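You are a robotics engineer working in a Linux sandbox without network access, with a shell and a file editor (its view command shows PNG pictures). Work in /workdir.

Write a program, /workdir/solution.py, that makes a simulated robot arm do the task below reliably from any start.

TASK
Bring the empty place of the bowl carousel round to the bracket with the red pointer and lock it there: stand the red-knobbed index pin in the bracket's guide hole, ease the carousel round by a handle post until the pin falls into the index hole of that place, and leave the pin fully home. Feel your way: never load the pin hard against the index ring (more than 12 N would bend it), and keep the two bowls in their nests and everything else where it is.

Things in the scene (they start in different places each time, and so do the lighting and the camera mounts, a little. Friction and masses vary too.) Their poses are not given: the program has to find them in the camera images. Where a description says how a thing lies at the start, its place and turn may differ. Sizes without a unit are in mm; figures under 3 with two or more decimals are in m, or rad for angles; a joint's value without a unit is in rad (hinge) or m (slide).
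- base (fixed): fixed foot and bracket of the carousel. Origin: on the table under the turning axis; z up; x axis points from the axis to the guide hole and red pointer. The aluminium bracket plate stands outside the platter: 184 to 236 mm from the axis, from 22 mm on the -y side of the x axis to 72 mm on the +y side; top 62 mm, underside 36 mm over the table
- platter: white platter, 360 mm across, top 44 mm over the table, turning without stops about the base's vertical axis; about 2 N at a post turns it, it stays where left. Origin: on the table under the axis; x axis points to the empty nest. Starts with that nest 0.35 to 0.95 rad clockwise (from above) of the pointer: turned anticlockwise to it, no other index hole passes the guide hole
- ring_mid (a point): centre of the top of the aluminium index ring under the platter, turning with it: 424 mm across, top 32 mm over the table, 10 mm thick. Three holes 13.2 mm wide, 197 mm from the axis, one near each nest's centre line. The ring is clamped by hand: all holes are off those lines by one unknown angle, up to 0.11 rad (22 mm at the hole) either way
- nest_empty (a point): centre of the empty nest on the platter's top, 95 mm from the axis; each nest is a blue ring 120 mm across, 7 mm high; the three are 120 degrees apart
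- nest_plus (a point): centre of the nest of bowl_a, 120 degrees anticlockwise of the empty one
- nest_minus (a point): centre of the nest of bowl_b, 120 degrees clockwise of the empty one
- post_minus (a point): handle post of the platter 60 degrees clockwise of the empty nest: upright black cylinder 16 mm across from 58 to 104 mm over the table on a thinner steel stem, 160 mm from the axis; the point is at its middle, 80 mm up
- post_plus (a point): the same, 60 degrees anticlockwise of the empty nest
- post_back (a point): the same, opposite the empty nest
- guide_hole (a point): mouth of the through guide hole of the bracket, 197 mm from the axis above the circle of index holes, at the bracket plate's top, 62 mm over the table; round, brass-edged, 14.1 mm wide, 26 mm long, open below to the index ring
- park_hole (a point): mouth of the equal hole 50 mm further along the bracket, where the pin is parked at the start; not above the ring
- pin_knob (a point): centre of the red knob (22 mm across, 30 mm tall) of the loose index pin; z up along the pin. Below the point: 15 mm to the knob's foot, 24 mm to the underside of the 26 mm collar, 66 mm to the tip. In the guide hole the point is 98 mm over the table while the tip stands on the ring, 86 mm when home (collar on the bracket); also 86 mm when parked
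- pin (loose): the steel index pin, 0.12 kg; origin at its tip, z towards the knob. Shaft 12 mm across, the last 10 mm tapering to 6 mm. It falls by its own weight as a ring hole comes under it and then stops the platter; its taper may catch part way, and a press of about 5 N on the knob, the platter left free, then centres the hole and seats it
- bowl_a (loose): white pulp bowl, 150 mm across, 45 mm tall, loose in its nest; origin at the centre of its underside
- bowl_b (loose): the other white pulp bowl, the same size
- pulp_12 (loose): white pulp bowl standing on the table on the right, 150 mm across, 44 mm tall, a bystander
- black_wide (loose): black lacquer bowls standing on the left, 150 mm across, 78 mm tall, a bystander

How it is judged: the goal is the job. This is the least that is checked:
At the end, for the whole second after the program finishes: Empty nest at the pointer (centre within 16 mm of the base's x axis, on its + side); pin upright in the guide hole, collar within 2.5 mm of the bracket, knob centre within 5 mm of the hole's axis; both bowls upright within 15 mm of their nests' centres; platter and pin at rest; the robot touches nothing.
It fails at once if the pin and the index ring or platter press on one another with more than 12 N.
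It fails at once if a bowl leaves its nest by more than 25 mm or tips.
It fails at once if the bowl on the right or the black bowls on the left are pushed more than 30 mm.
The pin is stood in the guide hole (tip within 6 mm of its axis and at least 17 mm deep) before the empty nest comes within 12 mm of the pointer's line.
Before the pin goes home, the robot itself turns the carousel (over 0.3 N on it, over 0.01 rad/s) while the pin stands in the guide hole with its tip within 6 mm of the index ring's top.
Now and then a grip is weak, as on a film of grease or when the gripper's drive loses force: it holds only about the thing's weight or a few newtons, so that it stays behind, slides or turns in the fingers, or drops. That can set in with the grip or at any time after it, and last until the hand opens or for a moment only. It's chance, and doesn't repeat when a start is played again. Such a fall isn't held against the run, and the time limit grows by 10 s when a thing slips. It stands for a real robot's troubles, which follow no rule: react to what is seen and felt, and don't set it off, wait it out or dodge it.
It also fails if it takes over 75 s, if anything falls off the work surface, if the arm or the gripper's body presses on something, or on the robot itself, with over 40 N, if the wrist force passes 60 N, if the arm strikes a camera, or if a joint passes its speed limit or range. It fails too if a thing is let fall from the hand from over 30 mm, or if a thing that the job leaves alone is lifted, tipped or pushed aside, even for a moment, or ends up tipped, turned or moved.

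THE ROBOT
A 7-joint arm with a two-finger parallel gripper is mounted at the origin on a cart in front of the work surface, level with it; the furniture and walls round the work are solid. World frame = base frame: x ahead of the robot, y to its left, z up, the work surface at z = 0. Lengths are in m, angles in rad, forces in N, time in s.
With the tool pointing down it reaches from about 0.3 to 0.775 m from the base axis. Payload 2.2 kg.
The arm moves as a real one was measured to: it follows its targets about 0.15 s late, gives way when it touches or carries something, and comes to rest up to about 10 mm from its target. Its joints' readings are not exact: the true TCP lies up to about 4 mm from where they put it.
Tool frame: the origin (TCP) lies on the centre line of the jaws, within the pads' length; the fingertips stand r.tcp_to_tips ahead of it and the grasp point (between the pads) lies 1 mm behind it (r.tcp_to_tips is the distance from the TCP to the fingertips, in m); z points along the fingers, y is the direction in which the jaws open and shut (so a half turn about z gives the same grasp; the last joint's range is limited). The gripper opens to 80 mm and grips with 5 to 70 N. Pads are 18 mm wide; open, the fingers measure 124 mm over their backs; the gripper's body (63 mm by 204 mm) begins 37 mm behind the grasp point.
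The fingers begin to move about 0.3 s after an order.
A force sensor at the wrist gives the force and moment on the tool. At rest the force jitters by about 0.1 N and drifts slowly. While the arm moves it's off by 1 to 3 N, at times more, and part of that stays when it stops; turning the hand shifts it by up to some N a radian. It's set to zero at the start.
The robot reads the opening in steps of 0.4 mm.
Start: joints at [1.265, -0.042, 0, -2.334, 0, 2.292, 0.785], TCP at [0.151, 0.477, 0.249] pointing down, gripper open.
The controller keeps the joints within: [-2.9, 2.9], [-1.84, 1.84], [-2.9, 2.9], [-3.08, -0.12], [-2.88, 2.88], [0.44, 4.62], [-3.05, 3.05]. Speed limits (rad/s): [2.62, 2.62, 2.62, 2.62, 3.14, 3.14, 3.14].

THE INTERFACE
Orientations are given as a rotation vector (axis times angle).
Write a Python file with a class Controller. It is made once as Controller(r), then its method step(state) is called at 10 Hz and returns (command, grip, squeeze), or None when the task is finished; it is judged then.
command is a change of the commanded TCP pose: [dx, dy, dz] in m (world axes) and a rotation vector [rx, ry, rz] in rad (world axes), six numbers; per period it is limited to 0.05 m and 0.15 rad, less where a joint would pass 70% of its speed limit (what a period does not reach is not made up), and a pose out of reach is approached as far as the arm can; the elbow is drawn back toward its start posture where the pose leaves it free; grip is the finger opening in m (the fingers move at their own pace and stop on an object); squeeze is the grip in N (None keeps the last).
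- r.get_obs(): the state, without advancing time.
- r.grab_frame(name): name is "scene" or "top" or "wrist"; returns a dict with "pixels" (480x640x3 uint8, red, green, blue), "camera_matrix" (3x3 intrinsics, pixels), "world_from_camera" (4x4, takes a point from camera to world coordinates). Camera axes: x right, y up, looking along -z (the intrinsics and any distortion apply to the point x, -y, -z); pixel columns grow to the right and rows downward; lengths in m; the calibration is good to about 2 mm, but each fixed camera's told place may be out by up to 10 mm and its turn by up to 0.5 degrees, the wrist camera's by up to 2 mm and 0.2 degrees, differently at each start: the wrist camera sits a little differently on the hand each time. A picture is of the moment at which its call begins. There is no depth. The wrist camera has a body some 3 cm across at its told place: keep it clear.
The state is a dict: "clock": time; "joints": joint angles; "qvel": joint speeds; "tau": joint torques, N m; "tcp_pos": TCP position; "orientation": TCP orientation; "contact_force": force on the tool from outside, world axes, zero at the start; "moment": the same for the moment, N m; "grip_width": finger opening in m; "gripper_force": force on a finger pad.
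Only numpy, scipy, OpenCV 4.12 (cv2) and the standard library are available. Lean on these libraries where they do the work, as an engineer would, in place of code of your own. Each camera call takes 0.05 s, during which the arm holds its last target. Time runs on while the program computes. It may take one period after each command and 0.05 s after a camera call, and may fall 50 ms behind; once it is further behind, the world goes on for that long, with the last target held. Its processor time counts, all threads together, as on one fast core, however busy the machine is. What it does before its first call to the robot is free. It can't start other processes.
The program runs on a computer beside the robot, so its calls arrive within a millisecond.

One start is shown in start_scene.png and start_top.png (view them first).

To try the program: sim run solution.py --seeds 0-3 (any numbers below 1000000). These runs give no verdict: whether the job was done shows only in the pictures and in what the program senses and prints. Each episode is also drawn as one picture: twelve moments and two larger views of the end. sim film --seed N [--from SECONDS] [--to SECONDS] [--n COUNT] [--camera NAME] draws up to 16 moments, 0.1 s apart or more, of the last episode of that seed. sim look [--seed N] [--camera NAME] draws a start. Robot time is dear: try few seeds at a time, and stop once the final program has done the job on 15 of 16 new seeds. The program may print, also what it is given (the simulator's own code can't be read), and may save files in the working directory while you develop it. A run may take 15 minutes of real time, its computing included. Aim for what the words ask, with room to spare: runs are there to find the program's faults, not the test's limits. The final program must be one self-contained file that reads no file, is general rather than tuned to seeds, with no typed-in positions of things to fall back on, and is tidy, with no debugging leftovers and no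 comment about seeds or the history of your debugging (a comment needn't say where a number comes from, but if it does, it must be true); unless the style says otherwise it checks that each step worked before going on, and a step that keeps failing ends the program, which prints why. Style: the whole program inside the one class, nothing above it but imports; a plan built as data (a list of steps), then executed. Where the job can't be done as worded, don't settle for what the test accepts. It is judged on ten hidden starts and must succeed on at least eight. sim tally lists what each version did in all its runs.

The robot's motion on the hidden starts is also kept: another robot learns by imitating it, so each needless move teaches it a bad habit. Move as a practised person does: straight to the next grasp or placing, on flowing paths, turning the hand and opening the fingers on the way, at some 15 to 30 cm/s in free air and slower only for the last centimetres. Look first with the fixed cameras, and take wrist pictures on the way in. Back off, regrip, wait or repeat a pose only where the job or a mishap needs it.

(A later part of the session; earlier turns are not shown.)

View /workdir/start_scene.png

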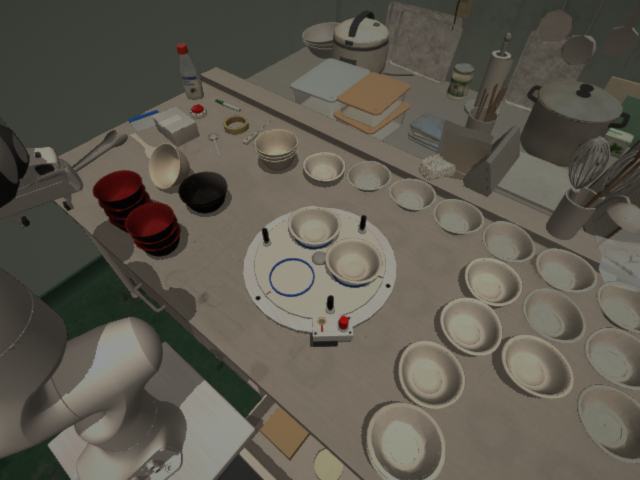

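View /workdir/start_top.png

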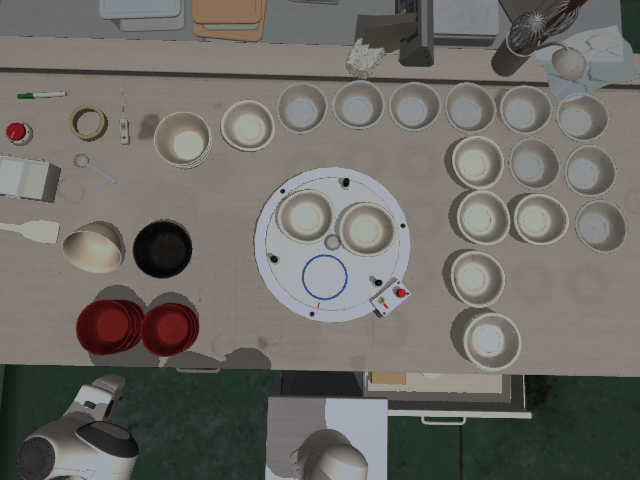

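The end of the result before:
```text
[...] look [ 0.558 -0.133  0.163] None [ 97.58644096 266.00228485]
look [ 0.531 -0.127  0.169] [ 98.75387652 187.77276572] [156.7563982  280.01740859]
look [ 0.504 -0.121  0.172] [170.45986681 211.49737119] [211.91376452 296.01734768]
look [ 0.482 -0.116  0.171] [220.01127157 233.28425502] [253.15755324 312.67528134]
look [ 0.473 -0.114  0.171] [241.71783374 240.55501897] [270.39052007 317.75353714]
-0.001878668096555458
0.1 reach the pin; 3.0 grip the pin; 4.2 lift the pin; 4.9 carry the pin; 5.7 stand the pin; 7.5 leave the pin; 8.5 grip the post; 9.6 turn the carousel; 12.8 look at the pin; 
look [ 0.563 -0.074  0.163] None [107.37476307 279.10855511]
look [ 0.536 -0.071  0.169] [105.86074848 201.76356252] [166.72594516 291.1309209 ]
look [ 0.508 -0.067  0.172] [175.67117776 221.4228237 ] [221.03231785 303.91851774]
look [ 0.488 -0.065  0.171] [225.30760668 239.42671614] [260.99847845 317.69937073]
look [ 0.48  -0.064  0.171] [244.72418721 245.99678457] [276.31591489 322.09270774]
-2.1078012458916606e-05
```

```bash
cd /workdir && awk 'length>120' solution.py; grep -n DBG solution.py; python3 -m py_compile solution.py; wc solution.py; cat solution.py
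```

```text
  706  4142 35615 solution.py
import cv2
import numpy as np
from scipy.optimize import least_squares
from scipy.spatial.transform import Rotation


class Controller:
    """Stands the index pin in the guide hole and turns the carousel until the pin locks it.

    The hand always points down, so a pose is (x, y, z, yaw). Each step of the plan is a
    generator that yields once per control period and raises Mishap if its check fails.
    """

    class Mishap(Exception):
        """A step did not do what it should."""

    # Places on the bracket, in the frame of the carousel's base.
    GUIDE = np.array([0.197, 0.0, 0.062])
    PARK = np.array([0.215, 0.050, 0.062])
    POINTER = np.array([0.2165, 0.0, 0.062])
    # Distances from the turning axis, and the radius of a nest's blue ring.
    R_NEST, R_POST, R_HOLE, NEST_RING = 0.095, 0.160, 0.197, 0.058
    # The pin: knob size, centre of its red outline over the collar's underside, shaft under the collar.
    KNOB_RADIUS, KNOB_HEIGHT, KNOB_RISE, SHAFT = 0.011, 0.030, 0.0228, 0.042
    # From the bracket's top down to the index ring, and the collar's height while the tip stands there.
    DEPTH, STANDING = 0.030, 0.012
    POST_WIDTH = 0.016
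    # Heights over the table: the nest's ring, the top of the knob when home, and the TCP's working heights.
    NEST_Z, KNOB_TOP = 0.050, 0.101
    PIN_GRIP_Z, POST_GRIP_Z, CLEAR_Z, LOOK_Z = 0.082, 0.092, 0.134, 0.170

    # Arm model: links as (a, d, twist in quarter turns), joint stiffness, joint friction, lag.
    LINKS = ((0, 0.333, 0), (0, 0, -1), (0, 0.316, 1), (0.0825, 0, 1),
             (-0.0825, 0.384, -1), (0, 0, 1), (0.088, 0, 1))
    STIFFNESS = np.array([40.0, 30.0, 50.0, 25.0, 35.0, 25.0, 10.0])
    FRICTION = np.array([0.93, 1.6, 0.82, 0.86, 0.93, 0.95, 0.43])
    LAG = 0.28

    # Shifts of aim to try in turn when the pin's tip lands beside the guide hole.
    SEARCH = 0.004 * np.array([(0, 0, 0), (1, 0, 0), (-1, 0, 0), (0, 1, 0), (0, -1, 0)])
    MAX_TRIES = 5

    def __init__(self, r):
        self.r = r
        self.sense(r.get_obs())
        self.rest, self.strokes = self.pose(), []
        self.trail = [(self.now - 0.1, self.pose())]
        self.sent = (self.pose()[:3], self.hand())
        self.opening, self.squeeze = 0.08, 15.0

        # The carousel: its axis, the pointer's bearing, and the empty nest's angle from it now and when locked.
        self.axis = self.heading = self.nest_angle = self.lock_angle = None
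        self.sightings = []
        # The held pin: the grasp pose, its tip and its knob's foot in the tool frame, and how far it has slid.
        self.grasp = self.tip = self.foot = self.slip = None
        # Progress: the collar's height after turning, and the attempts made so far.
        self.pin_stands, self.pin_home, self.rise = False, False, None
        self.insertions, self.misses, self.sweeps = 0, 0, 0

        def always():
            return True

        def pin_parked():
            return not self.pin_stands

        def pin_proud():
            return not self.pin_home

        # (name, action, when it is needed, where to resume if it fails)
        self.plan = [
            ("survey", self.survey, always, "survey"),
            ("reach the pin", self.reach_pin, always, "reach the pin"),
            ("grip the pin", self.grip_pin, pin_parked, "reach the pin"),
            ("lift the pin", self.lift_pin, pin_parked, "grip the pin"),
            ("carry the pin", self.carry_pin, pin_parked, "reach the pin"),
            ("stand the pin", self.stand_pin, pin_parked, "stand the pin"),
            ("leave the pin", self.leave_pin, pin_parked, "reach the pin"),
            ("grip the post", self.grip_post, always, "look at the pin"),
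            ("turn the carousel", self.turn, always, "grip the post"),
            ("look at the pin", self.look_at_pin, always, "grip the post"),
            ("press the pin", self.press_pin, pin_proud, "press the pin"),
            ("confirm the pin", self.confirm_pin, pin_proud, "grip the post"),
        ]
        self.script = self.execute()

    def step(self, state):
        self.sense(state)
        try:
            next(self.script)
        except StopIteration:
            return None
        return self.servo(), self.opening, self.squeeze

    def execute(self):
        names = [entry[0] for entry in self.plan]
        failures = dict.fromkeys(names, 0)
        index = 0
        while index < len(self.plan):
            self.doing, action, needed, resume = self.plan[index]
            index += 1
            try:
                if needed():
                    yield from action()
            except self.Mishap as why:
                failures[self.doing] += 1
                print(f"{self.now:.1f} s, {self.doing}: {why}")
                if failures[self.doing] == self.MAX_TRIES:
                    print(f"Stopping: '{self.doing}' keeps failing: {why}")
                    return
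                index = names.index(resume)
                yield
        print(f"{self.now:.1f} s: the carousel is locked and the pin is home")

    # ---------------------------------------------------------------- the steps

    def survey(self):
        """Fit the carousel to the nest, knob, posts and index holes in the top picture."""
        frame = self.picture("top")
        red, blue, _, grey = self.colours(frame, blur=0.5)
        nests = []
        for pixels in self.blobs(blue, 80, 1500):
            xy = self.on_plane(frame, pixels, self.NEST_Z)[:, :2]
            fit = least_squares(lambda c: np.linalg.norm(xy - c, axis=1) - self.NEST_RING, xy.mean(0))
            if np.std(fit.fun) < 0.004 and np.linalg.norm(fit.x - xy.mean(0)) < 0.03:
                nests.append((len(pixels), fit.x))
        self.check(nests, "no empty nest in the top picture")
        nest = max(nests, key=lambda n: n[0])[1]
        reds = [self.on_plane(frame, pixels, 0.087)[:, :2] for pixels in self.blobs(red, 30, 200)]
        reds = [xy for xy in reds if np.linalg.norm(xy.mean(0) - nest) < 0.24]
        self.check(reds, "no red knob in the top picture")
        knob = max(reds, key=len).mean(0)

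        span, reach = np.linalg.norm(knob - nest), np.hypot(*self.PARK[:2])
        corner = np.arccos(np.clip((self.R_NEST ** 2 + span ** 2 - reach ** 2) / (2 * self.R_NEST * span), -1, 1))
        inward = self.bearing(knob - nest) + corner
        ground = cv2.morphologyEx(grey, cv2.MORPH_CLOSE, cv2.getStructuringElement(cv2.MORPH_ELLIPSE, (13, 13)))
        spots = np.array([pixels.mean(0) for level in (0.35, 0.6)
                          for pixels in self.blobs(grey < level * ground, 6, 120)])
        self.check(len(spots) >= 6, "too few posts and holes in the top picture")

        def expected(x):
            """Pixels of the posts and holes for x = (axis x, axis y, nest bearing, ring offset, scale)."""
            return self.project(frame, [np.r_[x[:2], z] + x[4] * radius * self.unit(x[2] + turn + k * 2 * np.pi / 3)
                                        for radius, turn, z in ((self.R_POST, np.pi / 3, 0.083),
                                                                (self.R_HOLE, x[3], self.GUIDE[2] - self.DEPTH))
                                        for k in range(3)])

        def misfit(x, seen):
            off_nest = x[:2] + x[4] * self.R_NEST * self.unit(x[2])[:2] - nest
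            return np.r_[(expected(x) - seen).ravel(), 800 * off_nest, 100 * (x[4] - 1)]

        x = np.r_[nest + self.R_NEST * self.unit(inward)[:2], inward + np.pi, 0.0, 1.0]
        for softness in (3.0, 1.0):
            seen = spots[np.linalg.norm(expected(x)[:, None] - spots, axis=2).argmin(1)]
            x = least_squares(misfit, x, args=(seen,), loss="cauchy", f_scale=softness).x
        found = np.linalg.norm(expected(x) - seen, axis=1) < 2.5
        self.check(found[:3].any() and found[3:].any() and found.sum() >= 3, "the posts and holes do not fit")

        self.axis = np.r_[x[:2], 0.0]
        self.heading = self.bearing(knob - x[:2]) - self.bearing(self.PARK)
        self.nest_angle = self.wrap(x[2] - self.heading)
        self.lock_angle = -x[3]
        yield from ()

    def reach_pin(self):
        """Fly over the parked pin, correcting the aim from wrist pictures on the way in."""
        def hover():
            along = self.bearing(self.at(self.PARK) - self.at(self.GUIDE))
            return np.r_[self.at(self.PARK)[:2], self.axis[2] + self.CLEAR_Z, self.near_yaw(along + np.pi / 2)]

        self.opening = 0.046
        way = hover() - self.goal()
        distance = np.linalg.norm(way[:2])
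        duration = distance / 0.28 + 0.6
        outward = np.r_[0.09 * distance * self.unit(self.bearing(self.goal() + hover())), 0.0]
        self.stroke(way * [1, 1, 0, 1], duration, ramp=0.6, bow=outward)
        self.stroke(way * [0, 0, 1, 0], min(duration, 1.6), delay=max(duration - 1.5, 0))
        yield from self.wait(duration - 0.5)
        for _ in range(3):
            frame = self.picture()
            self.locate_bracket(frame)
            self.move(hover(), 0.4)
            yield
        self.check(self.sightings, "the bracket is not in the wrist picture")
        self.pin_stands = self.find_knob(frame, self.GUIDE, self.STANDING) is not None
        self.check(self.pin_stands or self.find_knob(frame, self.PARK, 0.0) is not None, "the pin is in neither hole")

    def grip_pin(self):
        """Close low on the knob, which leaves it the most room to slide, and note how it sits."""
        self.squeeze = 15.0
        yield from self.grip(np.r_[self.at(self.PARK)[:2], self.axis[2] + self.PIN_GRIP_Z, self.goal()[3]],
                             2 * self.KNOB_RADIUS, "the knob")
        frame = self.picture()
        self.locate_bracket(frame)
        self.grasp = self.goal()
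        self.tip = self.hand().inv().apply(self.at(self.PARK) - [0, 0, self.SHAFT] - self.state["tcp_pos"])
        knob = self.knob_in_hand(frame)
        self.check(knob is not None, "no knob shows between the fingers")
        (self.tip[1], self.foot), self.slip = knob, 0.0

    def lift_pin(self):
        """Draw the pin out of its parking hole, checking that it comes along."""
        self.move(self.tip_to(self.PARK, 0.008), 0.7)
        yield from self.wait(0.6)
        if not self.watch_pin() or self.slip > 0.003:
            yield from self.put_back()
            raise self.Mishap("the pin slipped in the fingers")

    def carry_pin(self):
        """Take the pin across so low that a slip only sets its tip on the bracket."""
        self.stroke(self.tip_to(self.GUIDE, 0.008) - self.goal(), 0.8, bow=np.array([0, 0, 0.003, 0]))
        arrival = self.now + 0.7
        while self.now < arrival:
            yield
            held = self.watch_pin()
            sunk = self.slip > 0.003 and self.tip_height() < -0.003
            if (sunk or not held) and np.linalg.norm((self.tip_point() - self.at(self.GUIDE))[:2]) > 0.03:
                yield from self.put_back()
                raise self.Mishap("the pin slid back into its parking hole")

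    def stand_pin(self):
        """Lower the pin onto the ring, slowly enough that no contact on the way can load it hard."""
        aim = self.GUIDE + self.SEARCH[self.misses % len(self.SEARCH)]
        if self.insertions:
            again = self.tip_to(aim, 0.004)
            again[2] = max(again[2], self.goal()[2] + 0.003)
            self.move(again, 0.4)
            yield from self.wait(0.6)
        self.insertions += 1
        free, then, speed, deadline = self.force()[2], self.now - 0.1, 0.0, self.now + 2.5
        held, touched = self.holding_pin(), False
        while held and not touched and self.tip_height() > 0.006 - self.DEPTH and self.now < deadline:
            gap = self.goal()[2] - self.tip_to(aim, 0.0015 - self.DEPTH)[2]
            speed = min(speed + 0.007, 0.025)
            self.rest[2] -= min(gap, speed * (self.now - then))
            self.squeeze = 7.0 if self.tip_height() < -0.004 else 15.0
            then = self.now
            yield
            if self.force()[2] - free < 3.0:
                held = self.watch_pin()
            touched = self.force()[2] - free >= 3.0
        if touched or not held or self.slip > 0.003:
            self.halt(self.pose() + [0, 0, 0.001, 0])
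        if held and self.tip_height() > -0.015:
            if abs(self.tip_height()) < 0.004 or self.insertions > 1:
                self.misses += 1
            raise self.Mishap("the pin did not enter the guide hole")
        yield from self.open_to(0.040)

    def leave_pin(self):
        """Rise off the pin and set out for the post, checking on the way that the pin stands."""
        arrival = yield from self.set_out(self.post_pose(self.nest_angle, self.CLEAR_Z))
        yield from self.wait(0.3)
        self.pin_stands = self.find_knob(self.picture(), self.GUIDE, self.STANDING) is not None
        self.check(self.pin_stands, "the pin is not standing in the guide hole")
        yield from self.wait(arrival - 0.25 - self.now)

    def grip_post(self):
        """Take hold of the post, first crossing to it if the hand is elsewhere."""
        self.opening, self.squeeze = 0.040, 12.0
        over = self.post_pose(self.nest_angle, self.CLEAR_Z)
        if np.linalg.norm(over[:2] - self.goal()[:2]) > 0.008:
            arrival = yield from self.set_out(over)
            yield from self.wait(arrival - 0.25 - self.now)
        yield from self.grip(self.post_pose(self.nest_angle, self.POST_GRIP_Z), self.POST_WIDTH, "the post")

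    def turn(self):
        """Turn briskly to just short of the index hole, then creep until the pin stops the platter."""
        way = 1.0 if self.nest_angle < self.lock_angle else -1.0
        creep, margin = 0.085, 0.04 + 0.03 * self.sweeps

        def progress():
            """The platter's angle past the expected lock; a post that pries the jaws open lags the hand."""
            hand = self.wrap(self.bearing(self.state["tcp_pos"] - self.axis) - self.heading - np.pi / 3)
            return way * (hand - self.lock_angle) - pried() / 2 / self.R_POST

        def pried():
            return max(self.state["grip_width"] - self.POST_WIDTH - 0.001, 0.0)

        def pose(past):
            return self.post_pose(self.lock_angle + way * past, self.POST_GRIP_Z)

        led = reached = progress()
        rate, begun, then, loads = 0.0, self.now, self.now - 0.1, []
        self.halt(pose(led))
        held, stopped = True, False
        while held and not stopped and reached < margin + 0.03 and led < reached + 0.4:
            rate = min(rate + 0.15, 0.8, np.sqrt(creep ** 2 + 2.0 * max(-margin - led - 0.1 * rate, 0)))
            led, then = led + rate * (self.now - then), self.now
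            self.rest = pose(led)
            yield
            stalled = progress() - reached < 0.05 * creep and self.now > begun + 0.35
            reached = progress()
            load = -way * self.force() @ self.unit(self.bearing(self.state["tcp_pos"] - self.axis) + np.pi / 2)
< truncated lines 296-413 >
...t_angle)) < 0.016, "the empty nest is not at the pointer")
        if len(views) < 2 or np.linalg.norm(views[0][0]["tcp"] - views[-1][0]["tcp"]) < 0.04:
            return None
        frames, knobs, holes = zip(*views)
        knob = self.triangulate(frames, knobs, pin + [0, 0, self.KNOB_RISE], self.KNOB_RADIUS, self.KNOB_HEIGHT)
        hole = self.triangulate(frames, holes, self.at(self.PARK), 0.002, 0.0)
        rise = knob[2] - hole[2] - self.KNOB_RISE
        if rise < -0.0025:
            return None
        self.pin_home = rise < 0.0012
        return rise

    def post_pose(self, nest_angle, height):
        """Hand on the post anticlockwise of the empty nest, with the jaws along its path."""
        bearing = self.heading + nest_angle + np.pi / 3
        return np.r_[self.axis + self.R_POST * self.unit(bearing) + [0, 0, height], self.near_yaw(bearing + np.pi)]

    def tip_point(self):
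        return self.state["tcp_pos"] + self.hand().apply(self.tip + [0, 0, self.slip])

    def tip_height(self):
        """Height of the held pin's tip over the bracket."""
        return self.tip_point()[2] - self.at(self.GUIDE)[2]

    def tip_to(self, place, height):
        """The pose that puts the held pin's tip at a height over a place on the bracket."""
        yaw = self.goal()[3]
        return np.r_[self.at(place) + [0, 0, height] - self.downward(yaw).apply(self.tip + [0, 0, self.slip]), yaw]

    def holding_pin(self):
        return self.state["grip_width"] > 2 * self.KNOB_RADIUS - 0.002

    def watch_pin(self):
        """Measure how far the pin has slid down in the fingers; False if it has left them."""
        knob = self.knob_in_hand(self.picture())
        if knob is not None:
            self.slip = knob[1] - self.foot
        return self.holding_pin()

    # ---------------------------------------------------------------- seeing

    def picture(self, camera="wrist"):
        """A frame, together with the hand's place, turn and velocity at the moment it was taken."""
        self.sense(self.r.get_obs())
        moment = dict(tcp=self.pose()[:3], hand=self.hand(), velocity=self.arm_model()[0][:3] @ self.state["qvel"])
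        frame = dict(self.r.grab_frame(camera), **moment)
        self.sense(self.r.get_obs())
        return frame

    def marks(self, frame):
        """Pixel centres of the brass edges and of the pointer, leaving out any that are partly hidden."""
        red, _, brass, _ = self.colours(frame)

        def whole(mask, least, most):
            shapes = [self.outline(self.on_plane(frame, pixels, self.at(self.GUIDE)[2])[:, :2])
                      for pixels in self.blobs(mask, 60, 3000)]
            return [self.project(frame, np.r_[centre, self.at(self.GUIDE)[2]])[0]
                    for centre, area in shapes if least < area < most]

        return whole(brass, 300e-6, 450e-6), whole(red, 65e-6, 130e-6)

    def locate_bracket(self, frame):
        """Refine the base's place and heading from the guide hole's brass edge and the pointer."""
        rings, pointers = self.marks(frame)
        guide = self.at(self.GUIDE)
        for ring in rings:
            shift = self.on_plane(frame, ring, guide[2])[0] - guide
            pointer = self.nearest(pointers, self.project(frame, self.at(self.POINTER) + shift)[0], 6)
            if np.linalg.norm(shift) < 0.04 and pointer is not None:
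                self.sightings = self.sightings[-8:] + [(frame, self.GUIDE, ring), (frame, self.POINTER, pointer)]
                break
        else:
            return
        heading = self.heading

        def misfit(x):
            """x = (axis, heading, time by which a motion-blurred picture trails the camera)."""
            self.axis, self.heading = x[:3], x[3]
            errors = [self.project(view, self.at(place) + x[4] * view["velocity"])[0] - seen
                      for view, place, seen in self.sightings]
            return np.r_[np.concatenate(errors), x[2] / 0.008, (x[3] - heading) / 0.02, x[4] / 0.02]

        fit = least_squares(misfit, np.r_[self.axis, heading, 0.002], x_scale=0.01,
                            bounds=([-np.inf] * 4 + [0.0], np.inf))
        self.axis, self.heading = fit.x[:3], fit.x[3]

    def locate_platter(self, frame):
        """Correct the empty nest's angle from its blue ring if the hand has lost track of it."""
        pixels = np.argwhere(self.colours(frame)[1])[::20, ::-1]
        if len(pixels) < 50:
            return
        points = self.on_plane(frame, pixels, self.axis[2] + self.NEST_Z)
        angles = np.arange(-1.2, 0.5, 0.005)
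        centres = self.axis + [0, 0, self.NEST_Z] + self.R_NEST * self.unit(self.heading + angles).T
        misses = np.abs(np.linalg.norm(points - centres[:, None], axis=2) - self.NEST_RING)
        best = np.minimum(misses, 0.005).sum(1).argmin()
        if (misses[best] < 0.004).sum() > 50 and abs(angles[best] - self.nest_angle) > 0.05:
            self.nest_angle = angles[best]

    def find_knob(self, frame, hole, rise, whole=False):
        """Pixel centre of the knob, if it shows near where a pin in this hole would have it."""
        spot, area = self.silhouette(frame, self.at(hole) + [0, 0, self.KNOB_RISE + rise],
                                     self.KNOB_RADIUS, self.KNOB_HEIGHT)
        # Edges are taken at half the nearby redness, where motion blur leaves them in place.
        red, streak = self.colours(frame)[0].astype(np.uint8), np.ones((5, 17), np.uint8)
        image = cv2.GaussianBlur(frame["pixels"].astype(np.float32), (0, 0), 1.0)
        excess = image[..., 0] - np.maximum(image[..., 1], image[..., 2])
        excess -= np.median(excess[::8, ::8])
        mask = (excess > 0.5 * cv2.dilate(excess, streak)) & cv2.dilate(red, streak) | cv2.erode(red, streak)
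        mask = cv2.morphologyEx(mask, cv2.MORPH_CLOSE, streak[:3])
        stout = cv2.morphologyEx(mask, cv2.MORPH_OPEN, cv2.getStructuringElement(cv2.MORPH_ELLIPSE, (19, 19)))
        knobs = [pixels.mean(0) for pixels in self.blobs(stout, (0.65 if whole else 0.3) * area, 1.5 * area)
                 if not whole or (pixels.min() > 1 and (pixels.max(0) < np.array(stout.shape[::-1]) - 2).all())]
        return self.nearest(knobs, spot, 0.45 * np.sqrt(area))

    def triangulate(self, frames, pixels, guess, radius, height):
        """Centre of an upright cylinder from the centres of its outlines in several frames."""
        def misfit(centre):
            return np.ravel([self.silhouette(frame, centre, radius, height)[0] for frame in frames]) - np.ravel(pixels)

        return least_squares(misfit, guess, x_scale=0.01).x

    def knob_in_hand(self, frame):
        """Side offset of the knob and depth of its foot in the tool frame, or None if it is not there."""
        knobs = self.blobs(self.colours(frame)[0], 1500, 40000)
        if not knobs:
            return None
        camera = frame["hand"].inv().apply(frame["world_from_camera"][:3, 3] - frame["tcp"])
        rays = frame["hand"].inv().apply(self.rays(frame, max(knobs, key=len)))
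        ahead = camera[0] - self.tip[0]
        edge = np.quantile(np.arctan2(rays[:, 1], -rays[:, 0]), 0.995)
        side = camera[1] + ahead * np.tan(edge) - self.KNOB_RADIUS / np.cos(edge)
        near_face = np.hypot(ahead, side - camera[1]) - self.KNOB_RADIUS
        foot = camera[2] + near_face * np.quantile(rays[:, 2] / np.hypot(rays[:, 0], rays[:, 1]), 0.995)
        return side, foot

    @staticmethod
    def colours(frame, blur=1.0):
        """Red, blue and brass masks, from white-balanced ratios that shadows hardly change, and brightness."""
        image = cv2.GaussianBlur(frame["pixels"].astype(np.float32), (0, 0), blur)
        samples = image[::8, ::8].reshape(-1, 3) + 1
        r, g, b = cv2.split(image / np.float32(np.median(samples / samples.mean(1, keepdims=True), axis=0)))
        red = (r - np.maximum(g, b) - np.maximum(g - b, 0)) / (r + 15) > 0.16
        brass = (np.minimum(r, g) - b) / (g + 20) > 0.11
        return red, (b - r) / (b + 20) > 0.3, brass & ~red, (r + g + b) / 3

    @staticmethod
    def blobs(mask, least, most):
        _, labels, stats, _ = cv2.connectedComponentsWithStats(mask.astype(np.uint8))
        kept = [i for i in np.flatnonzero((stats[:, 4] >= least) & (stats[:, 4] <= most)) if i]
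        return [np.argwhere(labels[y:y + h, x:x + w] == i)[:, ::-1] + [x, y]
                for i, (x, y, w, h, _) in zip(kept, stats[kept])]

    @staticmethod
    def outline(points):
        """Centre and area of the convex hull, in double precision so that fits can differentiate it."""
        hull = points[cv2.convexHull(np.float32(points), returnPoints=False).ravel()].astype(float)
        after = np.roll(hull, -1, axis=0)
        cross = hull[:, 0] * after[:, 1] - hull[:, 1] * after[:, 0]
        return cross @ (hull + after) / (3 * cross.sum() + 1e-12), abs(cross.sum()) / 2

    def silhouette(self, frame, centre, radius, height):
        """Centre and area of an upright cylinder in the picture."""
        rim = centre + radius * self.unit(np.arange(16) * np.pi / 8).T
        return self.outline(self.project(frame, np.vstack([rim - [0, 0, height / 2], rim + [0, 0, height / 2]])))

    @staticmethod
    def project(frame, points):
        pose = frame["world_from_camera"]
        pixels = ((np.atleast_2d(points) - pose[:3, 3]) @ pose[:3, :3] * [1, -1, -1]) @ frame["camera_matrix"].T
        return pixels[:, :2] / pixels[:, 2:]

    @staticmethod
    def rays(frame, pixels):
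        pixels = np.atleast_2d(pixels)
        local = np.c_[pixels, np.ones(len(pixels))] @ np.linalg.inv(frame["camera_matrix"]).T
        return local * [1, -1, -1] @ frame["world_from_camera"][:3, :3].T

    def on_plane(self, frame, pixels, z):
        eye, rays = frame["world_from_camera"][:3, 3], self.rays(frame, pixels)
        return eye + rays * (z - eye[2]) / rays[:, 2:]

    # ---------------------------------------------------------------- geometry

    @staticmethod
    def unit(angle):
        return np.array([np.cos(angle), np.sin(angle), 0 * angle])

    @staticmethod
    def bearing(vector):
        return np.arctan2(vector[1], vector[0])

    @staticmethod
    def wrap(angle):
        return (angle + np.pi) % (2 * np.pi) - np.pi

    @staticmethod
    def downward(yaw):
        return Rotation.from_euler("ZX", [yaw, np.pi])

    @staticmethod
    def nearest(points, to, within):
        close = [point for point in points if np.linalg.norm(point - to) < within]
        return min(close, key=lambda point: np.linalg.norm(point - to), default=None)

    def near_yaw(self, yaw):
        return self.goal()[3] + self.wrap(yaw - self.goal()[3])

    def at(self, place):
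        """World position of a place given in the base's frame."""
        c, s = np.cos(self.heading), np.sin(self.heading)
        return self.axis + [c * place[0] - s * place[1], s * place[0] + c * place[1], place[2]]

    # ---------------------------------------------------------------- moving

    def sense(self, state):
        self.state, self.now = state, state["clock"]

    def hand(self):
        return Rotation.from_rotvec(self.state["orientation"])

    def pose(self):
        return np.r_[self.state["tcp_pos"], self.bearing(self.hand().apply([1, 0, 0]))]

    def force(self):
        return np.asarray(self.state["contact_force"])

    def goal(self):
        """Where the hand ends up once all strokes have run."""
        return self.rest + sum(stroke[0] for stroke in self.strokes)

    def stroke(self, way, duration, ramp=np.inf, delay=0.0, bow=0.0):
        """Add a smooth displacement. Strokes that overlap in time blend into one flowing path."""
        self.strokes.append((np.array(way, float), self.now + delay - 0.05, duration, min(ramp / duration, 0.5), bow))

    def move(self, pose, duration):
        self.stroke(pose - self.goal(), duration)

    def halt(self, pose):
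        """Drop the running strokes and hold the given pose."""
        self.rest, self.strokes = np.r_[pose[:3], self.near_yaw(pose[3])], []
        self.trail = [(self.now - 0.1, self.rest.copy())]

    def wait(self, seconds):
        end = self.now + seconds - 0.01
        while self.now < end:
            yield

    def target(self):
        pose = self.rest.copy()
        for way, start, duration, ramp, bow in self.strokes:
            share = np.clip((self.now - start) / duration, 0, 1)
            edge = min(share, 1 - share)
            done = edge - ramp / 2 if edge > ramp else edge / 2 - ramp / (2 * np.pi) * np.sin(np.pi * edge / ramp)
            done = done / (1 - ramp) if share < 0.5 else 1 - done / (1 - ramp)
            pose += way * done + bow * 4 * done * (1 - done)
        return pose

    def error(self, pose):
        return np.r_[pose[:3] - self.state["tcp_pos"], (self.downward(pose[3]) * self.hand().inv()).as_rotvec()]

    def arm_model(self):
        """Jacobian at the TCP, and joint stiffness including the springs that act at the flange."""
        frame, origin, axes, origins = np.eye(3), np.zeros(3), [], []
        for (a, d, twist), angle in zip(self.LINKS, self.state["joints"]):
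            origin = origin + a * frame[:, 0]
            frame = frame @ Rotation.from_euler("XZ", [twist * np.pi / 2, angle]).as_matrix()
            origin = origin + d * frame[:, 2]
            axes.append(frame[:, 2])
            origins.append(origin)
        axes, origins = np.array(axes), np.array(origins)
        flange = np.cross(axes, origin + 0.107 * axes[-1] - origins)
        jacobian = np.c_[np.cross(axes, self.state["tcp_pos"] - origins), axes].T
        return jacobian, np.diag(self.STIFFNESS) + 750 * flange @ flange.T + 15 * axes @ axes.T

    def servo(self):
        """Command the target plus the offset that carries each joint through its friction."""
        pose = self.target()
        self.trail = self.trail[-8:] + [(self.now, pose)]
        times, poses = zip(*self.trail)
        previous, due = np.transpose([np.interp(self.now - np.array([0.1, self.LAG]), times, axis)
                                      for axis in np.transpose(poses)])
        velocity, error = np.insert((pose - previous) / 0.1, 3, [0, 0]), self.error(due)
        jacobian, stiffness = self.arm_model()
        inverse = np.linalg.pinv(jacobian)
        elbow_drift = (np.eye(7) - inverse @ jacobian)[:, 2] * np.clip(-self.state["joints"][2], -0.6, 0.6)
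        sliding = np.clip((inverse @ (velocity + 2.5 * error) + elbow_drift) / 0.013, -1, 1)
        offset = jacobian @ np.linalg.solve(stiffness, self.FRICTION * sliding) + 0.3 * error

        shift = pose[:3] + offset[:3] - self.sent[0]
        spin = (Rotation.from_rotvec(offset[3:]) * self.downward(pose[3]) * self.sent[1].inv()).as_rotvec()
        shift *= 0.049 / max(np.linalg.norm(shift), 0.049)
        spin *= 0.149 / max(np.linalg.norm(spin), 0.149)
        self.sent = (self.sent[0] + shift, Rotation.from_rotvec(spin) * self.sent[1])
        return np.r_[shift, spin]
```

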